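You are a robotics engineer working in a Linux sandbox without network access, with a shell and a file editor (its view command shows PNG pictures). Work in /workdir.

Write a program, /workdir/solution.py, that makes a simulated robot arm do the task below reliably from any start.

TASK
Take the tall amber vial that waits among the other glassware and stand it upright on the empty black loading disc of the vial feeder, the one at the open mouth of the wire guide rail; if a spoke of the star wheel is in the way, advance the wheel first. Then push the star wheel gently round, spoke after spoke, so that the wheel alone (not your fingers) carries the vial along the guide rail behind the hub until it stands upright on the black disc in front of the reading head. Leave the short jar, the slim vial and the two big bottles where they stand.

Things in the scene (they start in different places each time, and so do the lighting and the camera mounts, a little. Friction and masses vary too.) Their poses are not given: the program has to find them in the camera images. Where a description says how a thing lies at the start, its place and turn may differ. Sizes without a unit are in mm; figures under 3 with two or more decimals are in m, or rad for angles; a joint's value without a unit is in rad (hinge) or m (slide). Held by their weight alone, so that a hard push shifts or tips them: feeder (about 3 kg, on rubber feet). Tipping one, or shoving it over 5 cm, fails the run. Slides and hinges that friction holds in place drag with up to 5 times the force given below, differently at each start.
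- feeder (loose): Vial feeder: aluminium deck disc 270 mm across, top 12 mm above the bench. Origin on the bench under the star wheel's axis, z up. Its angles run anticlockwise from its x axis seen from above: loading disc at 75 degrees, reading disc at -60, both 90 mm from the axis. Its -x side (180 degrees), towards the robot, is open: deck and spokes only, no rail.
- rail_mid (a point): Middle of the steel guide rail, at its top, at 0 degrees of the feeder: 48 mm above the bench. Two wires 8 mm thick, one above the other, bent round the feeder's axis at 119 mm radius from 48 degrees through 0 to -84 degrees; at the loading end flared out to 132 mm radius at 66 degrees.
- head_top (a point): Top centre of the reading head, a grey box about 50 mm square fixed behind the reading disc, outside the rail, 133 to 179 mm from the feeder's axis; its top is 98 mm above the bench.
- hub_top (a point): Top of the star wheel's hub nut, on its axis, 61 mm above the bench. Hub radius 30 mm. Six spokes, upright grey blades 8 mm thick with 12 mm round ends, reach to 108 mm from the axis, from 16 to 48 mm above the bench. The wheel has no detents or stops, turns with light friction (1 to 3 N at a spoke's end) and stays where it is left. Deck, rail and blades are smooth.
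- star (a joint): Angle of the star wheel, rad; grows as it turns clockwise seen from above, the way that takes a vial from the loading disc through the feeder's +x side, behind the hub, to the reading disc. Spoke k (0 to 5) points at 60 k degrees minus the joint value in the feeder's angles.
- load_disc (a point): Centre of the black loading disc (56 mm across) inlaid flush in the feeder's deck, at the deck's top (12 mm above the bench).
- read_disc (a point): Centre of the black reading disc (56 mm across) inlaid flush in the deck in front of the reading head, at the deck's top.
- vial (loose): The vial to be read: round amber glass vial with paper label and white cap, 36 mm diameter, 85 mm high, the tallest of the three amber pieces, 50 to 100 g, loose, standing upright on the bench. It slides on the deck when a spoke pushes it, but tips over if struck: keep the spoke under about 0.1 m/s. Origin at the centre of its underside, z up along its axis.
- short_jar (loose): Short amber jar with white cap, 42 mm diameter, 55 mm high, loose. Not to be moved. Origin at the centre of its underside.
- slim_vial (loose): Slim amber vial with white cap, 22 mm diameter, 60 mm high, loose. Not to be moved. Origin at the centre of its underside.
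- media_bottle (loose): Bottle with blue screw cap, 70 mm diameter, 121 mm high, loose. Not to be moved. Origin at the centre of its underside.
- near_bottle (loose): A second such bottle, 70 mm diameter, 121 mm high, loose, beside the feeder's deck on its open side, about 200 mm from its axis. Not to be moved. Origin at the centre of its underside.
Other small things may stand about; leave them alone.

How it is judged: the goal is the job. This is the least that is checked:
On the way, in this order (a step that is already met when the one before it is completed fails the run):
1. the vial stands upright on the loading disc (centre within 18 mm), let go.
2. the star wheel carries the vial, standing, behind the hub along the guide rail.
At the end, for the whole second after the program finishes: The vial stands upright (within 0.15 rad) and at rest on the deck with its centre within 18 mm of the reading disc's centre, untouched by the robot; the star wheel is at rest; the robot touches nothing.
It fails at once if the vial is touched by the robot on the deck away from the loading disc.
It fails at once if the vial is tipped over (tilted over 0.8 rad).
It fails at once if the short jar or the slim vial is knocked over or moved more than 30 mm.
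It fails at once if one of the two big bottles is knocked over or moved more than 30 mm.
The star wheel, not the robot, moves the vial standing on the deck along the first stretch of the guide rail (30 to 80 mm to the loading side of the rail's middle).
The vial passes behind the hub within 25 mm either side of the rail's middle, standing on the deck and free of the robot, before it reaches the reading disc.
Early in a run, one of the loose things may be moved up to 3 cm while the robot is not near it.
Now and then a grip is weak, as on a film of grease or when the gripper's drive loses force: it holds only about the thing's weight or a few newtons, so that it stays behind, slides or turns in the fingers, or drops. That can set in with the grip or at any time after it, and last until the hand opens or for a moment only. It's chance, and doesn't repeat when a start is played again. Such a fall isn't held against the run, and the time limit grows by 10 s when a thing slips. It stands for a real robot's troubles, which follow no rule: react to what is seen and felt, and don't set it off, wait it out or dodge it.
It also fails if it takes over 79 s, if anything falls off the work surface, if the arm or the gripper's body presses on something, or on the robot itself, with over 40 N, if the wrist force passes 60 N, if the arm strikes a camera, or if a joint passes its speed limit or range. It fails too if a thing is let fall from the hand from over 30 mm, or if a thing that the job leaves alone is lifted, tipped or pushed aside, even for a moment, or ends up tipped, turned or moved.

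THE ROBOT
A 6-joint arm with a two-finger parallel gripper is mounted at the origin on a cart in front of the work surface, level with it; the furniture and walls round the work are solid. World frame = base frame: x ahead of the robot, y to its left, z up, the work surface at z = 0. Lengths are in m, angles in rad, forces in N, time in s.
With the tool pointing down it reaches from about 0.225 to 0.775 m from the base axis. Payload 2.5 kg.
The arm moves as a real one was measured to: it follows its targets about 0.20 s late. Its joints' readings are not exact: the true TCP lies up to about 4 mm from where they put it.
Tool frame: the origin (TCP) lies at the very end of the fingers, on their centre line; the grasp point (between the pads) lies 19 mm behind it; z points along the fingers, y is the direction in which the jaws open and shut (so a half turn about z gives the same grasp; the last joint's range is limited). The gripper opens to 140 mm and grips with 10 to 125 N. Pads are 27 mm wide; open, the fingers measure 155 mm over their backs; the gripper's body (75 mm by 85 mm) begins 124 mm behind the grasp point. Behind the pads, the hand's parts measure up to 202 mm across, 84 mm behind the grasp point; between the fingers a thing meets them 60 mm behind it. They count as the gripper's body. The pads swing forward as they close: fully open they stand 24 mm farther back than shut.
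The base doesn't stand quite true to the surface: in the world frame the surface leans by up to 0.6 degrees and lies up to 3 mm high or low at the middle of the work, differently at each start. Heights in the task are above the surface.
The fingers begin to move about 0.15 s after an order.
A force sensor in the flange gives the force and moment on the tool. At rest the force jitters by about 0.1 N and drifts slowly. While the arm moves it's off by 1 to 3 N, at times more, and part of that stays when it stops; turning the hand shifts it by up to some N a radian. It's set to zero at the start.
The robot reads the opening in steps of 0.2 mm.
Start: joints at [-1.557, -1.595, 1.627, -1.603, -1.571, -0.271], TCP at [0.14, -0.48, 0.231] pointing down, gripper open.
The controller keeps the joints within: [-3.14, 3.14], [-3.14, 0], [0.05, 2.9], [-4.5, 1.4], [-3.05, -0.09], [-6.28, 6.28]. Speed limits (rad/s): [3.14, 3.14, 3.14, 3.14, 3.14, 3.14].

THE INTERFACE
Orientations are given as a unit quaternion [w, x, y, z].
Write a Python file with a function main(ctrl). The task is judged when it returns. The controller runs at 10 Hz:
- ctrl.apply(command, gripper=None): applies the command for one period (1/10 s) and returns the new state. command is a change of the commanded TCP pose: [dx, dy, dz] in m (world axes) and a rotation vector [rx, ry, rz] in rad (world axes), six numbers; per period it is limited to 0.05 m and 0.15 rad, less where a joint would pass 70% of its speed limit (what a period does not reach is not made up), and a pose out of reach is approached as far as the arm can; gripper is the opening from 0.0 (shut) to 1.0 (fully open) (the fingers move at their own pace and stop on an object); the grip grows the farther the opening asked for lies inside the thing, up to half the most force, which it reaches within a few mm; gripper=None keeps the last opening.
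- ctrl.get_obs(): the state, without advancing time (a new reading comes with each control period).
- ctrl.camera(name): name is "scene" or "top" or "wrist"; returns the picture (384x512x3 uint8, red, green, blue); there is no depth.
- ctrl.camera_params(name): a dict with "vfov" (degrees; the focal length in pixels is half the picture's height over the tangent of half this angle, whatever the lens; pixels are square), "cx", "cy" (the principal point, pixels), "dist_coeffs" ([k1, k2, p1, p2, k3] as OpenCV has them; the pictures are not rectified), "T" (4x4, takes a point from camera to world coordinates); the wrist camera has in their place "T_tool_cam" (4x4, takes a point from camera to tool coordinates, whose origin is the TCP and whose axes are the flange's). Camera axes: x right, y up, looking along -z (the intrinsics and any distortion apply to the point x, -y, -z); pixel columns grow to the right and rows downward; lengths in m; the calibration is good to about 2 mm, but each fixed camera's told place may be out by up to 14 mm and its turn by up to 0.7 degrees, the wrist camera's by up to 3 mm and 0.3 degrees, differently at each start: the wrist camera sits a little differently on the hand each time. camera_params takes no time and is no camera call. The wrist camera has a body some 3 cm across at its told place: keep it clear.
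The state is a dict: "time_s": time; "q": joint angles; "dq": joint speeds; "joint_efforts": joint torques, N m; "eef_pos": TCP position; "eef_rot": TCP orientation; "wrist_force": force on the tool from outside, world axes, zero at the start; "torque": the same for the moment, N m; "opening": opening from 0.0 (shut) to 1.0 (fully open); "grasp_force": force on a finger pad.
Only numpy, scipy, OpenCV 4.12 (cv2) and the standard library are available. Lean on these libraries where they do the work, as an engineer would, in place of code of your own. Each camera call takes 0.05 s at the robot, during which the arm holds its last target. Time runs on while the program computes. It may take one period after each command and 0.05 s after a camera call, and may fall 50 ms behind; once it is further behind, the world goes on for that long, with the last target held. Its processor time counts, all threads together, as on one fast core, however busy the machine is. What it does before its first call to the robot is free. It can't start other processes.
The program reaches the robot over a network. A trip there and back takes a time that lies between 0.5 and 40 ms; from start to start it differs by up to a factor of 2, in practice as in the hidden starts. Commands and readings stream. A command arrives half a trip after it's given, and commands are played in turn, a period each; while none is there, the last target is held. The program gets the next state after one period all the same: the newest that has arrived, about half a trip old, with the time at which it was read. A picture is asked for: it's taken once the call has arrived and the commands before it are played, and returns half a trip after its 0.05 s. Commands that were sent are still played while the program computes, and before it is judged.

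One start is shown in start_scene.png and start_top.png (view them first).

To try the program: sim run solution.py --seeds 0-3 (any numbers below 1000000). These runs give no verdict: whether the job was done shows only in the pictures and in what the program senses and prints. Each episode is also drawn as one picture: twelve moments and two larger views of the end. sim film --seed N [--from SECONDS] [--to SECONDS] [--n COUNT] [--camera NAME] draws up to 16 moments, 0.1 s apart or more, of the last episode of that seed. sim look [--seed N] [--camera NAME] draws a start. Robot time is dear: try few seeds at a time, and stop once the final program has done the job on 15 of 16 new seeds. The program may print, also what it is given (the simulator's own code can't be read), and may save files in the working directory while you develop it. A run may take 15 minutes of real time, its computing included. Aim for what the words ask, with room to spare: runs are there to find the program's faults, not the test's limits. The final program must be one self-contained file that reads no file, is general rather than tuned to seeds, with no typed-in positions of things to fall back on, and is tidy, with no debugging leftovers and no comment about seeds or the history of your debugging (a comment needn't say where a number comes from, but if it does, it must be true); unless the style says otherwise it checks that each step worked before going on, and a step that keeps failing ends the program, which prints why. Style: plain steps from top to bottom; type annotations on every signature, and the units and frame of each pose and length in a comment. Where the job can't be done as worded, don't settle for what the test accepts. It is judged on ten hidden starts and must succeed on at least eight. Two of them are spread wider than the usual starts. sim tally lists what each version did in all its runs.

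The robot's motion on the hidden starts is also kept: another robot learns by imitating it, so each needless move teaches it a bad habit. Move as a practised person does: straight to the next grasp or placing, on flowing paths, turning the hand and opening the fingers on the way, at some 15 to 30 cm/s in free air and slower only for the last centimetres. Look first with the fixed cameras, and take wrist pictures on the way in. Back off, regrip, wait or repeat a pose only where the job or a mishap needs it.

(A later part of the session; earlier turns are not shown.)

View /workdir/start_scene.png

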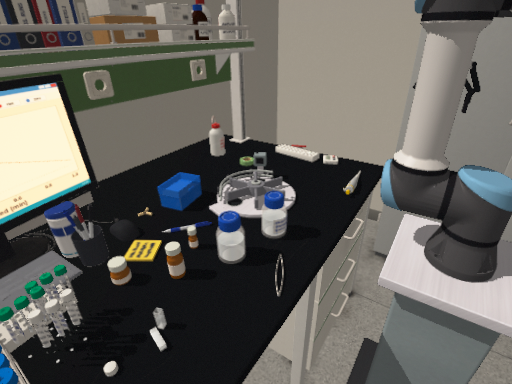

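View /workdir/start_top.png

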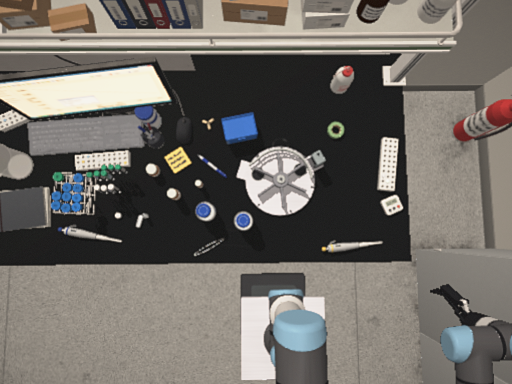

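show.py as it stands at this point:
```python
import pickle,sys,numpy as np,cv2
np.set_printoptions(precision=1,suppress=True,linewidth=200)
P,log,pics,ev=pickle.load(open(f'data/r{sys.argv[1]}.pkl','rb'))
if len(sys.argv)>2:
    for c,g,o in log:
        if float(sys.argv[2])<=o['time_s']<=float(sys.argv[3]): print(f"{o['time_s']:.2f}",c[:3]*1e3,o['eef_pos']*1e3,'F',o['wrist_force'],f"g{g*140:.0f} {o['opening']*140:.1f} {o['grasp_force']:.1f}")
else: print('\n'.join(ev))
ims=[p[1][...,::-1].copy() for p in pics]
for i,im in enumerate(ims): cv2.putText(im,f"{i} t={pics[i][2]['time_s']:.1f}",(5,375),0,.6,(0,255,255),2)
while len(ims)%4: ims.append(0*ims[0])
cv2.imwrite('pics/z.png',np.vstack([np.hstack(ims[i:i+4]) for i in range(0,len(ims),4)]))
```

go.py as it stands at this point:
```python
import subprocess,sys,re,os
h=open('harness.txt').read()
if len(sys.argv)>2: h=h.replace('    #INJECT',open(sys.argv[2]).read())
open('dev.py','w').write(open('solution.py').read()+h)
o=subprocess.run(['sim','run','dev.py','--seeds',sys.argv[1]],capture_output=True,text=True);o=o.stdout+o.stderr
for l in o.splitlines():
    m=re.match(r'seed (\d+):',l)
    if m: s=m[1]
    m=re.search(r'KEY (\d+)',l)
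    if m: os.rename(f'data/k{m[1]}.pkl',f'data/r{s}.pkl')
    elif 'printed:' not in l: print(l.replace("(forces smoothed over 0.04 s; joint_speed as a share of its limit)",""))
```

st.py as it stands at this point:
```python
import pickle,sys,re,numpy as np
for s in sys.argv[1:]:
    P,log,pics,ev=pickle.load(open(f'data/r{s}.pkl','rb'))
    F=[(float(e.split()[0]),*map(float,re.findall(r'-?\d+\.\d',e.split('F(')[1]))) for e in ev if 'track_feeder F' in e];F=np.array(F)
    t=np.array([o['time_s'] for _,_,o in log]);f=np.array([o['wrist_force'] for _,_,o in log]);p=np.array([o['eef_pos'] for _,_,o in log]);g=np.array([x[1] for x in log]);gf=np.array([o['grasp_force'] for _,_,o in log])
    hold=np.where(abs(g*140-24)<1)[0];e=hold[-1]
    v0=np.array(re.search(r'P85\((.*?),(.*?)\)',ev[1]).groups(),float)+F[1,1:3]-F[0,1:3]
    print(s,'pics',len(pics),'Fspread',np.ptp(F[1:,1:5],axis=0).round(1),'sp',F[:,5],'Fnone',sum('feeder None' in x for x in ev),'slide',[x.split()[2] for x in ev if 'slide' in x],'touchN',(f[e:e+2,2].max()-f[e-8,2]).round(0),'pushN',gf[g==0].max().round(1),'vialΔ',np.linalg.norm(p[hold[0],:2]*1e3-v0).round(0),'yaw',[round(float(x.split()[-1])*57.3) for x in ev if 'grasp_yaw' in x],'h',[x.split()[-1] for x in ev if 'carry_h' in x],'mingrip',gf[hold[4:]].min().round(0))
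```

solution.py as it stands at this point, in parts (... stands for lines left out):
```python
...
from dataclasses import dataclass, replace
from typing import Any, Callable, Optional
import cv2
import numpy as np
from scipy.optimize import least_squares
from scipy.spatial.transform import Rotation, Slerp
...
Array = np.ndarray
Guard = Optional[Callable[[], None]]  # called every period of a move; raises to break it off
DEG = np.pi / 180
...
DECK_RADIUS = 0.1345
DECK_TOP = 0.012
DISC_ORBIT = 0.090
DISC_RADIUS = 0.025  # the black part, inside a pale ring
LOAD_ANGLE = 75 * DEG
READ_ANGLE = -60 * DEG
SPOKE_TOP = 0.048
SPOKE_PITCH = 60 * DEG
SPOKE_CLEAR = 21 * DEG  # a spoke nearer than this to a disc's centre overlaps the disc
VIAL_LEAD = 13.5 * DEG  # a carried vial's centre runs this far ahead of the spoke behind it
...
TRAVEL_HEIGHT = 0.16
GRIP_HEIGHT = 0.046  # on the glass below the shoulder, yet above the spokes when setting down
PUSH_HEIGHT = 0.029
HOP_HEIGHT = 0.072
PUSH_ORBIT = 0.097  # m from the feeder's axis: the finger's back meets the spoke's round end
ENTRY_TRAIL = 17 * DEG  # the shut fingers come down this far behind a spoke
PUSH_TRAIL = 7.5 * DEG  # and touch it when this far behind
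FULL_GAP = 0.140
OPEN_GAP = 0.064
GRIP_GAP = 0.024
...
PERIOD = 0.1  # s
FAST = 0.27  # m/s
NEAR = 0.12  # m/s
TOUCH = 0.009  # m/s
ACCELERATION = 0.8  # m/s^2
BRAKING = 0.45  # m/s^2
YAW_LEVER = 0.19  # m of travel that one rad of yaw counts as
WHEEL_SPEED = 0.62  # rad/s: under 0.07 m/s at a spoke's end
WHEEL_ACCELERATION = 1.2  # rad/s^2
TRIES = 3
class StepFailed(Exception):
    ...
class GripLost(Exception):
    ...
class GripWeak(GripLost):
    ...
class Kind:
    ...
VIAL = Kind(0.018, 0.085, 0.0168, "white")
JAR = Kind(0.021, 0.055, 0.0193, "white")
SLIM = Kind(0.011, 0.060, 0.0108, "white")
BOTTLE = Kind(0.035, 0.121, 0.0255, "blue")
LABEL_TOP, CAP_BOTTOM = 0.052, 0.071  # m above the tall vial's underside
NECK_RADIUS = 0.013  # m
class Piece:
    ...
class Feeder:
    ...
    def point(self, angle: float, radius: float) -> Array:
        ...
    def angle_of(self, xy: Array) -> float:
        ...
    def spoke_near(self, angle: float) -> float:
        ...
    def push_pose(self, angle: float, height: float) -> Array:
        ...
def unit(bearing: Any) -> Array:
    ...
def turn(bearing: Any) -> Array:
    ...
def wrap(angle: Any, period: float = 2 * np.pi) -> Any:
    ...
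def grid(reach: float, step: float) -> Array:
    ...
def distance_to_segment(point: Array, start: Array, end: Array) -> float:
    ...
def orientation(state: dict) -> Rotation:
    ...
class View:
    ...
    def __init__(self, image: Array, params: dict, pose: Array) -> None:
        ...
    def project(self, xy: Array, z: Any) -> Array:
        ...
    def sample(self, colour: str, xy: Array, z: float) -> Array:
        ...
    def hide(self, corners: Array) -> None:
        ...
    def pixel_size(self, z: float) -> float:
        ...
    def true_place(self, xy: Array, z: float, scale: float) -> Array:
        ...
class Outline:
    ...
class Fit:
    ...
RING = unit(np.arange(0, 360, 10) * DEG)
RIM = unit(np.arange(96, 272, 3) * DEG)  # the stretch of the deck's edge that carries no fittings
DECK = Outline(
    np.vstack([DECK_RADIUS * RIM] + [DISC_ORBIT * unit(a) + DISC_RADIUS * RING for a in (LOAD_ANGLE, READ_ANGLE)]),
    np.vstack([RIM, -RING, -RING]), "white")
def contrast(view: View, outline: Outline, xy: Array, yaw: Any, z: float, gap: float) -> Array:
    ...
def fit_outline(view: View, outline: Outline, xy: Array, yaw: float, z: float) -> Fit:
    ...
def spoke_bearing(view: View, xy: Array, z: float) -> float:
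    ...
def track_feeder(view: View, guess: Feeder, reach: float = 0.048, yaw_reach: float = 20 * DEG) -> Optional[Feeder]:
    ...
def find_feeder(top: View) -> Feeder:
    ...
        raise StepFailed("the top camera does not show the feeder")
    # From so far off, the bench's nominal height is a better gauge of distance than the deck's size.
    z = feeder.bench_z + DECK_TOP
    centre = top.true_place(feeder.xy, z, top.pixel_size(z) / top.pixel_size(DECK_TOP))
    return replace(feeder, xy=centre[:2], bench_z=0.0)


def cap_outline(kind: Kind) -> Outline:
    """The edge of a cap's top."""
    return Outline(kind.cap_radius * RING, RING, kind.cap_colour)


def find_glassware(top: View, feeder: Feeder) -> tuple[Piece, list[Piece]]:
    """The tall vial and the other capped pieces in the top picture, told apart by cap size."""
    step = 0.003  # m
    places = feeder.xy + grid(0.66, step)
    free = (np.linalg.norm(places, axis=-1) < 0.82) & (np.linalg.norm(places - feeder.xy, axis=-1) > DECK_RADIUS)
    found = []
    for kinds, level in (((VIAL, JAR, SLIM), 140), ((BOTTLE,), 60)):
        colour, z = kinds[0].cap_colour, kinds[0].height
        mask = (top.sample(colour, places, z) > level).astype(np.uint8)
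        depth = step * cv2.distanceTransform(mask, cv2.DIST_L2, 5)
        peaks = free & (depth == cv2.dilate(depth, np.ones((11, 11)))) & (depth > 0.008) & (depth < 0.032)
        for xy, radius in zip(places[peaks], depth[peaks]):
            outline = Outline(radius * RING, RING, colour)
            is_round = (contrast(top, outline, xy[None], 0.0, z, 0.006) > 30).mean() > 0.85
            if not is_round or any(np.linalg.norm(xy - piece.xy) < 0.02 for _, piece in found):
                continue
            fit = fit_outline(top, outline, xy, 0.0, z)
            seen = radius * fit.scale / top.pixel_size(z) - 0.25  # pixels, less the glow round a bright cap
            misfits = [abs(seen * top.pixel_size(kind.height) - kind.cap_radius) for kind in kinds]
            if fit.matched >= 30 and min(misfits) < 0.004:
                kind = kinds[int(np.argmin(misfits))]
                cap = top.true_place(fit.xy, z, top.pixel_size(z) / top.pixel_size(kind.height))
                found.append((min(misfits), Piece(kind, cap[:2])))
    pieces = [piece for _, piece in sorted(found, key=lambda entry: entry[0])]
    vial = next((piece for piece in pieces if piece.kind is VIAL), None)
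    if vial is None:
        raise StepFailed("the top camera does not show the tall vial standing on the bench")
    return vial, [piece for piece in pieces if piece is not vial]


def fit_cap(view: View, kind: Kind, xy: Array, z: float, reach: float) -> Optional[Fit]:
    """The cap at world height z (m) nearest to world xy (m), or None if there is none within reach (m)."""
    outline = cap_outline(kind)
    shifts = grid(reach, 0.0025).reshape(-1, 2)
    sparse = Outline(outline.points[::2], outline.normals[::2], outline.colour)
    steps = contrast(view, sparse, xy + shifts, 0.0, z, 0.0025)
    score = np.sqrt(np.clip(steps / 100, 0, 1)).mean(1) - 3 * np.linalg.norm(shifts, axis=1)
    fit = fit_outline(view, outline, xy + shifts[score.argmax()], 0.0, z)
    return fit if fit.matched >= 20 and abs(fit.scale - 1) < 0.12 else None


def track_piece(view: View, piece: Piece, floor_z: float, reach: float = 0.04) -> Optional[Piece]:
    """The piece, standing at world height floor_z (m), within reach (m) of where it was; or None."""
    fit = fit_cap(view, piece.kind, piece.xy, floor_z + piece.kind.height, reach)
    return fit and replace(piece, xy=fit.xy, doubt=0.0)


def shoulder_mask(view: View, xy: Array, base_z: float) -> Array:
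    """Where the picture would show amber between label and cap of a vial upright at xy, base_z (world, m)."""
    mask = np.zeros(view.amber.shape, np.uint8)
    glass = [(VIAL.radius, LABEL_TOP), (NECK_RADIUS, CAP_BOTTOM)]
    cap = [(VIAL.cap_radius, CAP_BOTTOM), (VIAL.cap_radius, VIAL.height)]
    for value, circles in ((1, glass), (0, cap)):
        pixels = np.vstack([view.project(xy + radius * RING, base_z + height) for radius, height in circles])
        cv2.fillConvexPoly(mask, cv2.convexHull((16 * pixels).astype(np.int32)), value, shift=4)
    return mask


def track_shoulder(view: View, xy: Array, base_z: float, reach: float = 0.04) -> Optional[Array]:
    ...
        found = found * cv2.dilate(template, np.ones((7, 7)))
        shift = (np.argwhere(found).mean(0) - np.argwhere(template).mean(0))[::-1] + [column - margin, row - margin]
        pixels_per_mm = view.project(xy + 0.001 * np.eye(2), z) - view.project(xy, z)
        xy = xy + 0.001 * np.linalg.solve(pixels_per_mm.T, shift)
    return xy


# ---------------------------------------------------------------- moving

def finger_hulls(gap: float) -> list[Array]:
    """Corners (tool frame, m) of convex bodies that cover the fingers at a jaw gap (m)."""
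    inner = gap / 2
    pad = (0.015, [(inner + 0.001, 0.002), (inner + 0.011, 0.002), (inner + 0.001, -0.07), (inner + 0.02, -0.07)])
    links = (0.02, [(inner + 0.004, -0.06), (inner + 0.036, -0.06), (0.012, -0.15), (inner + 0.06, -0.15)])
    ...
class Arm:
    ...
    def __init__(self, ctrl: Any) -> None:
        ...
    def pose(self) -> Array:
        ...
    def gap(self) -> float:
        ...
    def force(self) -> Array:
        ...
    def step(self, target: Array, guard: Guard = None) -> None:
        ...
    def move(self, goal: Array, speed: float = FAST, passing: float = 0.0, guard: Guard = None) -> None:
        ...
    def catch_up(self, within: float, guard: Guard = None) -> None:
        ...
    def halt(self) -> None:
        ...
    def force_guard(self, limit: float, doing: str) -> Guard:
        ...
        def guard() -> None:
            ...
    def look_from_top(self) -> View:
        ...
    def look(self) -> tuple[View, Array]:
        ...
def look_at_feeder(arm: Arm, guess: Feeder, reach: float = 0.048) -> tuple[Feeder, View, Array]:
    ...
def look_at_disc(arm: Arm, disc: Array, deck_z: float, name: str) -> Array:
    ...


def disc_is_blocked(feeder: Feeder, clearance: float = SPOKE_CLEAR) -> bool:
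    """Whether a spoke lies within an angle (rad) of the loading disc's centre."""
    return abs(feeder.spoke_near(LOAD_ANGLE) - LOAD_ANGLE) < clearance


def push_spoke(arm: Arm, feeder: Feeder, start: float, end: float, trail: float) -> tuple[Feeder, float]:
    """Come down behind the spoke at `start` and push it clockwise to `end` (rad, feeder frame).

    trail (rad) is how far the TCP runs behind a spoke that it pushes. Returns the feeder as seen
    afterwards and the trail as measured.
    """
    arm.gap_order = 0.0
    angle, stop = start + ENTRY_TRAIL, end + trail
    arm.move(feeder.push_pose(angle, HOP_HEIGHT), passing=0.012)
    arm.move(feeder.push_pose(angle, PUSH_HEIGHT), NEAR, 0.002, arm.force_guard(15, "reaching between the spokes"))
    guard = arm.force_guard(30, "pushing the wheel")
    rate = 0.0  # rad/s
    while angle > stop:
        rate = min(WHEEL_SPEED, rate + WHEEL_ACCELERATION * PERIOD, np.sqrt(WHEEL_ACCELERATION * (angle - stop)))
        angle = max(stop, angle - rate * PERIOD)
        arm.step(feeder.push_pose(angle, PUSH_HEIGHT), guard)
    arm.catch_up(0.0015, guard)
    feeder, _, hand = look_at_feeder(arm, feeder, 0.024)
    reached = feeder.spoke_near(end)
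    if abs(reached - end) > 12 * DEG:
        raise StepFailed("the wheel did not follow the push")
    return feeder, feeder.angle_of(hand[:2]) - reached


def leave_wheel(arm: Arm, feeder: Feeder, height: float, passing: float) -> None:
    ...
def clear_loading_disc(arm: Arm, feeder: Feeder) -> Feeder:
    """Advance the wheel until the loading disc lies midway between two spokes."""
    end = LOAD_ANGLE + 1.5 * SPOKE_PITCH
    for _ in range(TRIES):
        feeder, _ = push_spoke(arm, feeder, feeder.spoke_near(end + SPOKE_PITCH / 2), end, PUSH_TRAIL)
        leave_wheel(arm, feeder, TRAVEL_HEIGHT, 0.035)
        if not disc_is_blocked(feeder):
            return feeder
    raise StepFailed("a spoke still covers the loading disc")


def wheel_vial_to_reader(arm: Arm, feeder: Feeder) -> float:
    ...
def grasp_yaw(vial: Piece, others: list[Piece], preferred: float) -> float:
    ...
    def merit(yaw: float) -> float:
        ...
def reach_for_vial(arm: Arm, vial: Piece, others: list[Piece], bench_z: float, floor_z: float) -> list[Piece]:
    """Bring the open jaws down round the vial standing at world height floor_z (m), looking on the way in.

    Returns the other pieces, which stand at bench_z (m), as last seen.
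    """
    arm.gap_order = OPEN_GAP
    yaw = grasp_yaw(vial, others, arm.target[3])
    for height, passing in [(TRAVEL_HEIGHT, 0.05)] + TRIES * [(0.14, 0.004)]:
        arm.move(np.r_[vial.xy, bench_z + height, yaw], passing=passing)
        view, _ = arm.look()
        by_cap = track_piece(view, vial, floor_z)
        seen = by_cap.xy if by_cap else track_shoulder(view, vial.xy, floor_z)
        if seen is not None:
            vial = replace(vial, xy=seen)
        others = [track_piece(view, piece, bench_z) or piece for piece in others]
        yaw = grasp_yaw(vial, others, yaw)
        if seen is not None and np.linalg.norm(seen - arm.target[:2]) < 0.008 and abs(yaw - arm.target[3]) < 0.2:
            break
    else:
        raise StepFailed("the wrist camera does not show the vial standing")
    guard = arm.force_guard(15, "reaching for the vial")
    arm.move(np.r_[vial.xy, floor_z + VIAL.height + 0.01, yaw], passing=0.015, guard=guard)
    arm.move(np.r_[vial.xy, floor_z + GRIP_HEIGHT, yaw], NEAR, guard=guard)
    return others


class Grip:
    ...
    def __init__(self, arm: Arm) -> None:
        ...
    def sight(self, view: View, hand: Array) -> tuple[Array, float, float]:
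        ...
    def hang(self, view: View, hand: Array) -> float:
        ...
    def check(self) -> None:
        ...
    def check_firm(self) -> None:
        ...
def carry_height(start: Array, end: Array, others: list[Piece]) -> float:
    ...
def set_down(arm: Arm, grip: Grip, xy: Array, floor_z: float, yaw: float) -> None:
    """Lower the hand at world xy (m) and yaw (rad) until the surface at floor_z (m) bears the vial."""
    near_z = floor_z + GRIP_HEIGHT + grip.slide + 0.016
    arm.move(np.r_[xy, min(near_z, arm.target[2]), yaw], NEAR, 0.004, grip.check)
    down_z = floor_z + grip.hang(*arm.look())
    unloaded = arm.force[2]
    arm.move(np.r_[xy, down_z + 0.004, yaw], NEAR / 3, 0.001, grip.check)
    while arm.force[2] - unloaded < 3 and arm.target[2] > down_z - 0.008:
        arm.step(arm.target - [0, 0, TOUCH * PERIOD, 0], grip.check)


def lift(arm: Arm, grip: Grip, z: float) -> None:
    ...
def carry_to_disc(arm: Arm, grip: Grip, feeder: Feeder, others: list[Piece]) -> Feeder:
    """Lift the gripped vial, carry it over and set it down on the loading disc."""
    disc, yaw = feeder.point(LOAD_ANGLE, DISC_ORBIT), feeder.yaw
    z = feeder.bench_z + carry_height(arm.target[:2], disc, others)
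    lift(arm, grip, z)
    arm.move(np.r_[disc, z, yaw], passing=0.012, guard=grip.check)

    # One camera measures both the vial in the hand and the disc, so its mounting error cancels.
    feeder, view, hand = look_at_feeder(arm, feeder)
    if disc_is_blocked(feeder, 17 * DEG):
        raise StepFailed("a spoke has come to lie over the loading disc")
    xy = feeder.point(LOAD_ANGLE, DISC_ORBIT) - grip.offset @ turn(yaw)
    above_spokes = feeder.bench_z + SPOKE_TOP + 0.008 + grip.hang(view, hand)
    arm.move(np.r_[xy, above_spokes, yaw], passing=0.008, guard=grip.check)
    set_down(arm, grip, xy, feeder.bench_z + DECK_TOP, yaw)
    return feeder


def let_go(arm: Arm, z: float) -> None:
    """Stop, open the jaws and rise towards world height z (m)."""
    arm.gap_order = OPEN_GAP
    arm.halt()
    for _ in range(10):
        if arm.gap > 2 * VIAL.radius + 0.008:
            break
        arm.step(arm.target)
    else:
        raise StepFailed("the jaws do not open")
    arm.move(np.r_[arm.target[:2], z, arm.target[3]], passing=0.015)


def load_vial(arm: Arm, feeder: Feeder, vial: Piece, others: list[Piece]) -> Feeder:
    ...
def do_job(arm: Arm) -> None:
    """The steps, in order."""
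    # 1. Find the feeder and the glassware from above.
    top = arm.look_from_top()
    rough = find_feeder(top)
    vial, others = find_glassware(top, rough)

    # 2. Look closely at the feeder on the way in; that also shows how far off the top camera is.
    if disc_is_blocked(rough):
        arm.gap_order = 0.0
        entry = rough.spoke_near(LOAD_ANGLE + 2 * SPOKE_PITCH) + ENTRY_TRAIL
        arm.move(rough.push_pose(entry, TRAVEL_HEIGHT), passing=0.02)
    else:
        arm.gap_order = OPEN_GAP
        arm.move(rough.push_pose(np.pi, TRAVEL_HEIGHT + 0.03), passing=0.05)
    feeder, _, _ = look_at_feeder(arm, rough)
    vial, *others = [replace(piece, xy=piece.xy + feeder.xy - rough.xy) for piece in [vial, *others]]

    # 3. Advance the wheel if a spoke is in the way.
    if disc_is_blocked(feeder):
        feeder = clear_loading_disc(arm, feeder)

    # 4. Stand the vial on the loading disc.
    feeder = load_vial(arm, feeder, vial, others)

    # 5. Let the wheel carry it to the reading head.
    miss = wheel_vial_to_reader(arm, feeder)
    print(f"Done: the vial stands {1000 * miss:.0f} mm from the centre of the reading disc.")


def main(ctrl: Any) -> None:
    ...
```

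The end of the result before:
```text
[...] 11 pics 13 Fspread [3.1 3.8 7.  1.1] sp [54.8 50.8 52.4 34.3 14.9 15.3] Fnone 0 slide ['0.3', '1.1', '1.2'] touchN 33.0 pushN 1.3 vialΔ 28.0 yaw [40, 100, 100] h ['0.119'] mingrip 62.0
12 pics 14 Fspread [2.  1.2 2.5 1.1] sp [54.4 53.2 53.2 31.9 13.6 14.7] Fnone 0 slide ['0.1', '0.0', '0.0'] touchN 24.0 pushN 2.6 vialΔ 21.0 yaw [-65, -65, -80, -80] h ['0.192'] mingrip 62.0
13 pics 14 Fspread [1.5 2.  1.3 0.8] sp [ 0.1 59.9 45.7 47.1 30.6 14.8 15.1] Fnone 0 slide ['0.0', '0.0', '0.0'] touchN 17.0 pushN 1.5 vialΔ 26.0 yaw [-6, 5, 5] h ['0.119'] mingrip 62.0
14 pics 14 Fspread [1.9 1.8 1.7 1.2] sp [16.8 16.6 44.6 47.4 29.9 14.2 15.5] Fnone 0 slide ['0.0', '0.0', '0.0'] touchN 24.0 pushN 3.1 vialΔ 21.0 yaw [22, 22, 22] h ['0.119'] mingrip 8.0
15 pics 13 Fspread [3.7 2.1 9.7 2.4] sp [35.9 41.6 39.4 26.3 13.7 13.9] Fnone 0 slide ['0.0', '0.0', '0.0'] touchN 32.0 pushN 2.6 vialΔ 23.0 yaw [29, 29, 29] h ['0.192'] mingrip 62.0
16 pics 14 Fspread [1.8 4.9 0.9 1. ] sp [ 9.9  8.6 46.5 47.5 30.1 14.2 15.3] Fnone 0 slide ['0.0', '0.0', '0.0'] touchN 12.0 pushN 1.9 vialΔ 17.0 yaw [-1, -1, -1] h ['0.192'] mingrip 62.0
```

```bash
cd /workdir; python3 show.py 14 9.3 14.5 | cut -c1-100; python3 show.py 12 | head -26; cp pics/z.png pics/y.png; python3 show.py 11 | head -20; python3 -c "
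import cv2,numpy as np
cv2.imwrite('pics/z.png',np.vstack([cv2.imread('pics/z.png')[:384],cv2.imread('pics/y.png')[:768]]))"
```

View /workdir/pics/z.png

```text
9.39 [0. 0. 0.] [556.  172.3  50.4] F [ 0.6  0.5 -0.1] g24 59.9 0.0
9.49 [0. 0. 0.] [556.  172.3  50.1] F [0.8 0.2 0.8] g24 35.4 1.6
9.59 [0. 0. 0.] [556.4 172.3  50.6] F [0.4 0.7 5.5] g24 31.0 62.6
9.78 [0. 0. 8.] [556.3 172.3  50.6] F [1.3 0.7 1.1] g24 30.8 62.3
9.88 [ 0.  0. 16.] [555.8 172.3  52.9] F [ 0.5  0.5 -2.1] g24 30.8 62.1
9.97 [ 0.  0. 16.] [555.8 172.3  61.2] F [ 0.6  0.9 -1.6] g24 30.8 62.1
10.07 [ 0.   0.  15.1] [556.1 172.3  74. ] F [ 0.9  0.2 -1.5] g24 30.8 62.1
10.25 [ 0.6 -7.3 12. ] [556.5 172.1  96.7] F [ 0.8  1.  -0.3] g24 30.8 62.1
10.35 [  1.2 -14.2   8.1] [556.4 169.6 105.9] F [ 0.6  1.  -1.2] g24 33.6 19.5
10.45 [  1.7 -20.8   3.6] [557.1 162.  115.3] F [ 0.5  1.8 -0.9] g24 34.6 8.2
10.55 [  2.2 -25.9  -1.7] [558.4 148.3 122.5] F [0.9 1.9 0.4] g24 34.6 8.1
10.65 [  1.8 -21.4  -1.4] [560.2 128.8 125.8] F [ 1.   1.3 -0.2] g24 34.6 8.1
10.75 [  1.4 -17.   -1.1] [562.1 107.  126.2] F [ 1.4  0.8 -0.9] g24 34.6 8.1
10.85 [  1.1 -12.5  -0.8] [563.7  86.8 125.6] F [ 1.7  0.5 -0.6] g24 34.6 8.1
11.03 [ 0.7 -7.8 -7.2] [565.6  61.6 124.2] F [ 1.4  0.5 -0.2] g24 34.6 8.1
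11.12 [ 0.2 -1.5 -8. ] [566.2  53.7 121.4] F [1.1 0.6 0.2] g24 34.6 8.1
11.22 [  0.   -0.2 -12. ] [566.6  48.2 115.8] F [ 0.9  0.  -0.2] g24 34.6 8.1
11.32 [  0.   -0.2 -11.1] [566.9  45.4 107.5] F [0.8 0.2 0.3] g24 34.6 8.1
11.43 [ 0.  -0.1 -6.6] [567.   44.1  97.3] F [ 1.2  0.5 -0.3] g24 34.6 8.1
11.60 [ 0. -0. -4.] [566.8  43.4  83.4] F [ 1.2  0.6 -0.6] g24 34.6 8.1
11.70 [ 0. -0. -4.] [566.9  43.2  79.2] F [ 1.2  0.6 -0.5] g24 34.6 8.1
11.80 [ 0. -0. -4.] [567.   43.1  75.3] F [ 0.9  0.3 -0.3] g24 34.6 8.1
11.90 [ 0.  -0.  -1.5] [566.9  43.2  71.3] F [ 0.9  0.5 -0.6] g24 34.6 8.1
12.00 [ 0.   0.  -0.9] [566.9  43.1  68.2] F [ 0.8  0.4 -0.5] g24 34.6 8.1
12.10 [ 0.   0.  -0.9] [566.9  43.1  66.1] F [ 0.7  0.4 -0.5] g24 34.6 8.1
12.20 [ 0.   0.  -0.9] [566.9  43.1  64.8] F [ 0.9  0.3 -0.6] g24 34.6 8.1
12.30 [ 0.   0.  -0.9] [566.9  43.2  63.8] F [1.  0.7 1.1] g24 34.6 8.3
12.40 [ 0.   0.  -0.9] [567.   43.1  62.9] F [0.6 0.4 1. ] g24 34.6 8.1
12.50 [ 0.   0.  -0.9] [567.   43.1  62. ] F [1.1 0.3 0.9] g24 34.8 8.1
12.60 [ 0.   0.  -0.9] [567.   43.2  61.1] F [1.  0.4 1.1] g24 34.8 8.1
12.70 [ 0.   0.  -0.9] [567.   43.1  60.2] F [1.  0.4 1.1] g24 34.8 8.1
12.80 [ 0.   0.  -0.9] [567.   43.1  59.3] F [0.9 0.8 1. ] g24 34.8 8.1
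12.90 [ 0.   0.  -0.9] [567.   43.1  58.4] F [0.9 0.7 1.3] g24 34.8 8.1
13.00 [ 0.   0.  -0.9] [567.   43.1  57.5] F [0.8 0.6 1.2] g24 35.0 8.1
13.10 [ 0.   0.  -0.9] [567.5  43.   57.3] F [-3.3  1.4 17.7] g24 31.4 64.2
13.20 [0.  0.  2.7] [567.9  43.   57.2] F [-4.3  1.6 25.2] g64 31.4 64.8
13.30 [0. 0. 0.] [567.7  43.   57.2] F [ 1.3  0.4 -0.1] g64 35.6 3.4
13.40 [0. 0. 0.] [567.   43.2  56.8] F [0.5 0.2 0.1] g64 60.1 0.0
13.50 [0. 0. 8.] [566.9  43.1  57.2] F [ 0.7  0.3 -0.5] g64 64.1 0.0
13.60 [ 0.  0. 16.] [566.8  43.2  60. ] F [ 1.   0.1 -0.9] g64 64.1 0.0
13.70 [ 0.   0.  18.5] [566.8  43.2  68.5] F [ 1.1  0.  -1.4] g64 64.1 0.0
13.80 [ 0.  0. 14.] [567.1  43.1  82.1] F [ 1.  -0.  -0.7] g64 64.1 0.0
13.98 [-0.3 -4.7 10.3] [567.4  43.  106. ] F [ 1.1  1.  -0.1] g64 64.1 0.0
14.08 [-0.6 -9.3  6.3] [567.   41.4 114.2] F [ 1.3  1.2 -0.4] g64 64.1 0.0
14.18 [ -0.9 -13.8   2.1] [566.7  36.4 122.1] F [0.8 1.  0. ] g64 64.1 0.0
14.28 [ -1.1 -17.9  -2.1] [566.2  27.3 127.7] F [ 1.4  1.7 -0.1] g64 64.1 0.0
14.38 [ -1.1 -17.9  -2.1] [565.5  14.1 129.9] F [ 1.3  1.4 -0.1] g64 64.1 0.0
14.48 [ -1.1 -17.9  -2.1] [564.4  -1.9 129.5] F [1.  1.3 0.3] g64 64.1 0.0
  0.0 pic0 track_feeder F(574.7,25.0 z13.1 yaw-15.4 sp54.4)
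  0.0 pic0 find_glassware P85(510.4,375.7) P55(420.0,446.5) P121(542.0,478.5) P60(469.0,623.7) P60(552.5,336.9) P121(448.0,172.0)
  2.8 pic1 track_feeder F(579.3,14.9 z6.8 yaw-14.7 sp53.2)
  2.8 pic1 grasp_yaw -1.1345
  4.2 pic2 track_piece None
  4.2 pic2 track_shoulder None
  4.2 pic2 track_piece None
  4.2 pic2 track_piece None
  4.2 pic2 track_piece None
  4.2 pic2 track_piece P60(551.4,328.6)
  4.2 pic2 track_piece P121(450.9,164.8)
  4.2 pic2 grasp_yaw -1.1345
  4.7 pic3 track_piece P85(496.5,376.2)
  4.7 pic3 track_piece P55(419.6,436.6)
  4.7 pic3 track_piece None
  4.7 pic3 track_piece None
  4.7 pic3 track_piece P60(551.3,328.7)
  4.7 pic3 track_piece None
  4.7 pic3 grasp_yaw -1.3963
  5.2 pic4 track_piece P85(496.3,376.2)
  5.2 pic4 track_piece P55(419.4,436.9)
  5.2 pic4 track_piece None
  5.2 pic4 track_piece None
  5.2 pic4 track_piece P60(551.3,328.8)
  5.2 pic4 track_piece None
  5.2 pic4 grasp_yaw -1.3963
  0.0 pic0 track_feeder F(539.4,-55.9 z2.6 yaw-21.8 sp54.8)
  0.0 pic0 find_glassware P85(533.5,240.2) P60(475.8,322.8) P55(389.7,377.2) P60(447.0,610.9) P121(544.1,363.4) P60(334.5,-294.7) P121(435.8,134.8)
  2.5 pic1 track_feeder F(557.6,-56.4 z3.7 yaw-20.8 sp50.8)
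  2.5 pic1 grasp_yaw 0.6981
  3.7 pic2 track_piece P85(542.5,266.2)
  3.7 pic2 track_piece P60(494.0,323.0)
  3.7 pic2 track_piece P55(431.1,354.4)
  3.7 pic2 track_piece None
  3.7 pic2 track_piece None
  3.7 pic2 track_piece None
  3.7 pic2 track_piece P121(455.6,136.6)
  3.7 pic2 grasp_yaw 1.7453
  4.9 pic3 track_piece P85(545.4,267.0)
  4.9 pic3 track_piece P60(497.0,323.1)
  4.9 pic3 track_piece P55(411.7,375.5)
  4.9 pic3 track_piece None
  4.9 pic3 track_piece P121(562.3,362.7)
  4.9 pic3 track_piece None
  4.9 pic3 track_piece None
  4.9 pic3 grasp_yaw 1.7453
```

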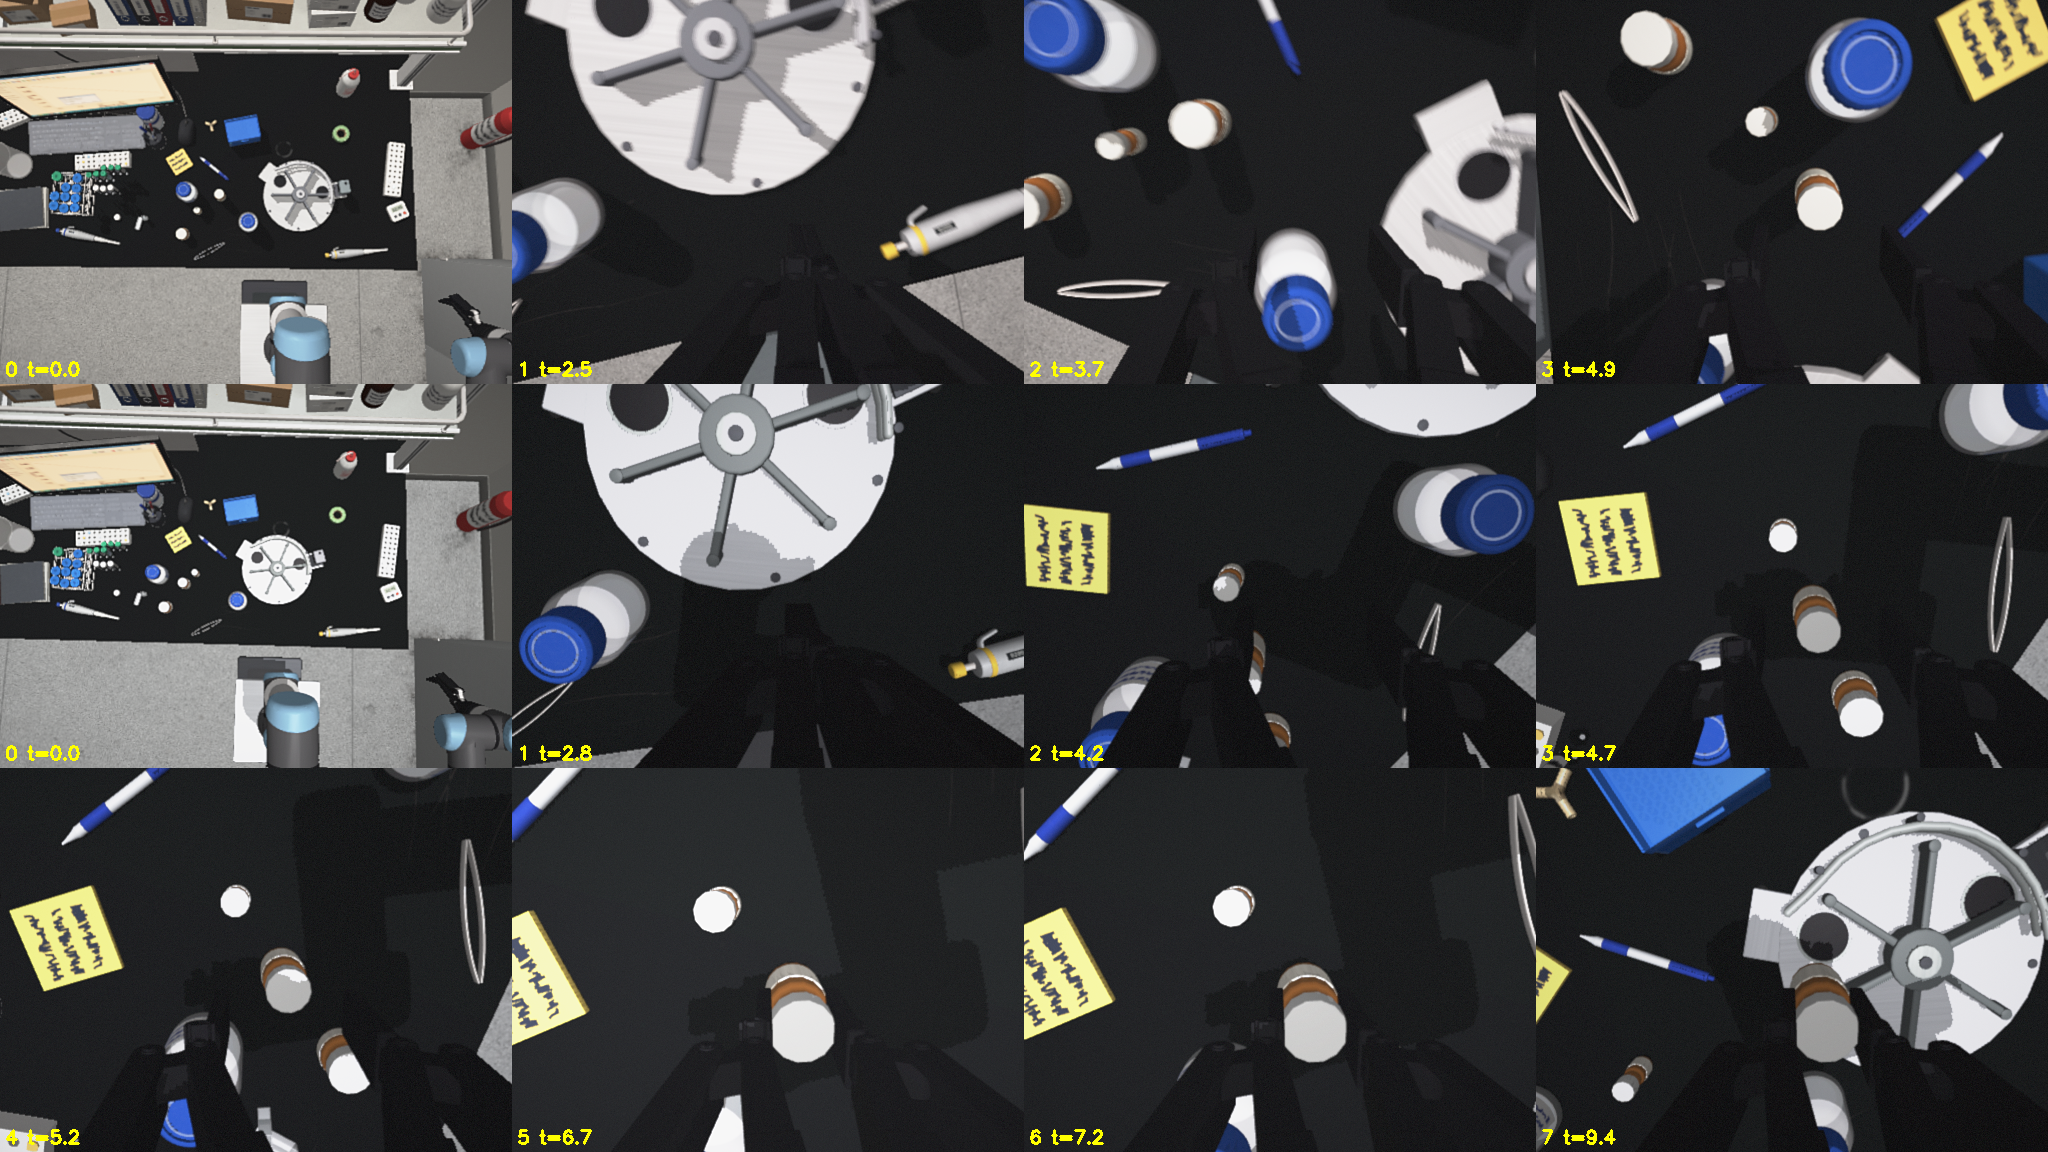

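```bash
cd /workdir; python3 - <<'E'
exec(open('ed.py').read())
rep('''    feeder, _, _ = look_at_feeder(arm, rough)
''','''    feeder, _, _ = look_at_feeder(arm, rough)
    feeder = replace(feeder, bench_z=np.clip(feeder.bench_z, -0.003, 0.003))  # a picture taken at speed skews heights
''')
between('    disc, yaw = feeder.point(LOAD','def let_go','''    disc, yaw = feeder.point(LOAD_ANGLE, DISC_ORBIT), feeder.yaw
    bench_z = feeder.bench_z  # as used for the grasp, so that its error cancels
    z = bench_z + carry_height(arm.target[:2], disc, others)
    lift(arm, grip, z)
    arm.move(np.r_[disc, z, yaw], passing=0.012, guard=grip.check)

    # One camera measures both the vial in the hand and the disc, so its mounting error cancels too.
    feeder, view, hand = look_at_feeder(arm, feeder)
    if disc_is_blocked(feeder, VIAL_LEAD):
        raise StepFailed("a spoke has come to lie over the loading disc")
    from_spoke = LOAD_ANGLE - feeder.spoke_near(LOAD_ANGLE)
    aside = np.sign(from_spoke) * np.clip(SPOKE_CLEAR - abs(from_spoke), 0, 5 * DEG)  # away from a spoke that is close
    xy = feeder.point(LOAD_ANGLE + aside, DISC_ORBIT) - grip.offset @ turn(yaw)
    above_spokes = bench_z + SPOKE_TOP + 0.008 + grip.hang(view, hand)
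    arm.move(np.r_[xy, above_spokes, yaw], passing=0.008, guard=grip.check)
    set_down(arm, grip, xy, bench_z + DECK_TOP, yaw)
    return feeder


''')
rep('''down_z + 0.004, yaw], NEAR / 3, 0.001, grip.check)
    while arm.force[2] - unloaded < 3 and''','''down_z + 0.0045, yaw], NEAR / 3, 0.001, grip.check)
    borne = 3.0 if arm.state["grasp_force"] > 20 else 1.3  # N; a weak grip passes on little force
    while arm.force[2] - unloaded < borne and''')
rep('force_guard(30,','force_guard(40,')
rep('''        by_cap = track_piece(view, vial, floor_z)
        seen = by_cap.xy if by_cap else track_shoulder(view, vial.xy, floor_z)
''','''        seen = track_vial(view, vial, others, floor_z)
''')
rep('''# ---------------------------------------------------------------- moving''','''def track_vial(view: View, vial: Piece, others: list[Piece], floor_z: float) -> Optional[Array]:
    """World xy (m) of the vial standing at world height floor_z (m); None if at most a neighbour is seen."""
    by_cap = track_piece(view, vial, floor_z)
    xy = by_cap.xy if by_cap else track_shoulder(view, vial.xy, floor_z)
    lookalikes = [piece for piece in others if piece.kind in (JAR, VIAL)]
    if xy is None or min([vial, *lookalikes], key=lambda piece: np.linalg.norm(piece.xy - xy)) is not vial:
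        return None
    return xy


# ---------------------------------------------------------------- moving''')
between('def fit_cap','def shoulder_mask','''def track_piece(view: View, piece: Piece, floor_z: float) -> Optional[Piece]:
    """The piece standing at world height floor_z (m), found by its cap near where it was; or None."""
    z, radius, colour = floor_z + piece.kind.height, piece.kind.cap_radius, piece.kind.cap_colour
    shifts = grid(0.04, 0.0025).reshape(-1, 2)
    steps = contrast(view, Outline(radius * RING[::2], RING[::2], colour), piece.xy + shifts, 0.0, z, 0.0025)
    score = np.sqrt(np.clip(steps / 100, 0, 1)).mean(1) - 3 * np.linalg.norm(shifts, axis=1)
    fit = fit_outline(view, Outline(radius * RING, RING, colour), piece.xy + shifts[score.argmax()], 0.0, z)
    return Piece(piece.kind, fit.xy, 0.0) if fit.matched >= 20 and abs(fit.scale - 1) < 0.12 else None


''')
between('def cap_outline','def find_glassware','')
save()
E
cat > inj1.txt <<'E'
    _a=r.apply; st={'n':0,'k':0}
    def ap(cmd,g=None):
        o=dict(_a(cmd,g))
        if st['n']==0 and o['grasp_force']>30 and o['eef_pos'][2]>.068: o['grasp_force']=2.; st['n']=1
        return o
    r.apply=ap
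    _p=globals()['push_spoke']
    def ps(arm,f,a,b,t):
        if b<140*DEG and st['k']==0: st['k']=1; b+=10*DEG
        return _p(arm,f,a,b,t)
    globals()['push_spoke']=ps
E
cat > inj2.txt <<'E'
    _a=r.apply; st={'n':0}
    def ap(cmd,g=None):
        o=ctrl.get_obs()
        if st['n']==0 and o['grasp_force']>30 and abs(cmd[1])>.012: st['n']=1; g=.29
        return _a(cmd,g)
    r.apply=ap
E
python3 go.py 15 inj1.txt; python3 st.py 15; python3 go.py 8 inj2.txt; python3 show.py 8
python3 - <<'E'
import pickle,numpy as np
for s in range(1,17):
    P,log,pics,ev=pickle.load(open(f'data/r{s}.pkl','rb'))
    f=np.array([o['wrist_force'] for _,_,o in log]);m=np.array([g==0 and o['eef_pos'][2]<.04 for _,g,o in log])[3:]
    if m.any(): print(s,np.linalg.norm(f[3:]-f[:-3],axis=1)[m].max().round(1),end='; ')
E
```

View /workdir/pics/z.png

```text
seed 15: ran (34.17 s, 0.1 s of it while the program computed)
  peaks : {'wrist_N': 16.31, 'joint_speed': 0.48}
    Mishap: the grip has gone weak.
    Done: the vial stands 7 mm from the centre of the reading disc.
seed 15 drawn, picture: /workdir/pics/film_36_15.png
1 run
15 pics 20 Fspread [3.6 1.5 8.6 2.4] sp [35.9 41.6 39.3 25.9 23.9 24.1 15.2 15.4] Fnone 0 slide ['0.3', '0.0', '0.0', '0.0', '0.0'] touchN 15.0 pushN 2.6 vialΔ 23.0 yaw [29, 29, 29, 29, 29] h ['0.192', '0.192'] mingrip 0.0
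seed 8: ran (10.27 s, 0.09 s of it while the program computed)
  peaks : {'wrist_N': 6.31, 'joint_speed': 0.18}
    Mishap: the vial slipped out of the fingers.
    Stopped: the wrist camera does not show the vial standing.
seed 8 drawn, picture: /workdir/pics/film_37_8.png
1 run
  0.0 pic0 track_feeder F(539.9,-6.1 z15.0 yaw12.9 sp35.1)
  0.0 pic0 find_glassware P85(589.8,392.6) P55(462.1,278.5) P60(531.7,253.8) P60(466.9,608.9) P121(433.3,421.0) P121(373.6,73.7)
  3.0 pic1 track_feeder F(544.3,-1.2 z2.4 yaw13.5 sp37.5)
  3.0 pic1 grasp_yaw 1.0965
  4.8 pic2 track_piece P85(604.1,403.2)
  4.8 pic2 track_piece None
  4.8 pic2 track_piece P60(531.9,261.6)
  4.8 pic2 track_piece None
  4.8 pic2 track_piece None
  4.8 pic2 track_piece None
  4.8 pic2 grasp_yaw 1.0965
  5.3 pic3 track_piece P85(603.7,402.3)
  5.3 pic3 track_piece None
  5.3 pic3 track_piece None
  5.3 pic3 track_piece None
  5.3 pic3 track_piece None
  5.3 pic3 track_piece None
  5.3 pic3 grasp_yaw 1.0965
  6.8 pic4 track_shoulder [0.6048 0.4032]
  6.8 pic4 carry_height 0.131
  7.3 pic5 track_shoulder [0.6047 0.403 ]
  7.3 slide 0.0 off [ 1.1 -0.4]
  8.3 pic5 grasp_yaw 0.8637
  8.4 pic6 track_piece None
  8.4 pic6 track_shoulder None
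  8.4 pic6 track_piece None
  8.4 pic6 track_piece P60(531.2,260.9)
  8.4 pic6 track_piece None
  8.4 pic6 track_piece None
  8.4 pic6 track_piece None
  8.4 pic6 grasp_yaw 0.8637
  8.8 pic7 track_piece None
  8.8 pic7 track_shoulder None
  8.8 pic7 track_piece None
  8.8 pic7 track_piece P60(531.2,261.2)
  8.8 pic7 track_piece None
  8.8 pic7 track_piece None
  8.8 pic7 track_piece None
  8.8 pic7 grasp_yaw 0.8637
  8.8 pic8 track_piece None
  8.8 pic8 track_shoulder None
  8.8 pic8 track_piece None
  8.8 pic8 track_piece P60(531.1,261.0)
  8.8 pic8 track_piece None
  8.8 pic8 track_piece None
  8.8 pic8 track_piece None
  8.8 pic8 grasp_yaw 0.8637
  8.8 pic9 track_piece None
  8.8 pic9 track_shoulder None
  8.8 pic9 track_piece None
  8.8 pic9 track_piece P60(531.1,260.9)
  8.8 pic9 track_piece None
  8.8 pic9 track_piece None
  8.8 pic9 track_piece None
  8.8 pic9 grasp_yaw 0.8637
1 8.2; 2 6.1; 3 3.5; 4 4.6; 5 8.6; 6 8.1; 7 6.7; 9 8.5; 10 3.4; 11 3.4; 12 6.4; 13 4.4; 14 6.8; 15 6.1; 16 5.0;
```

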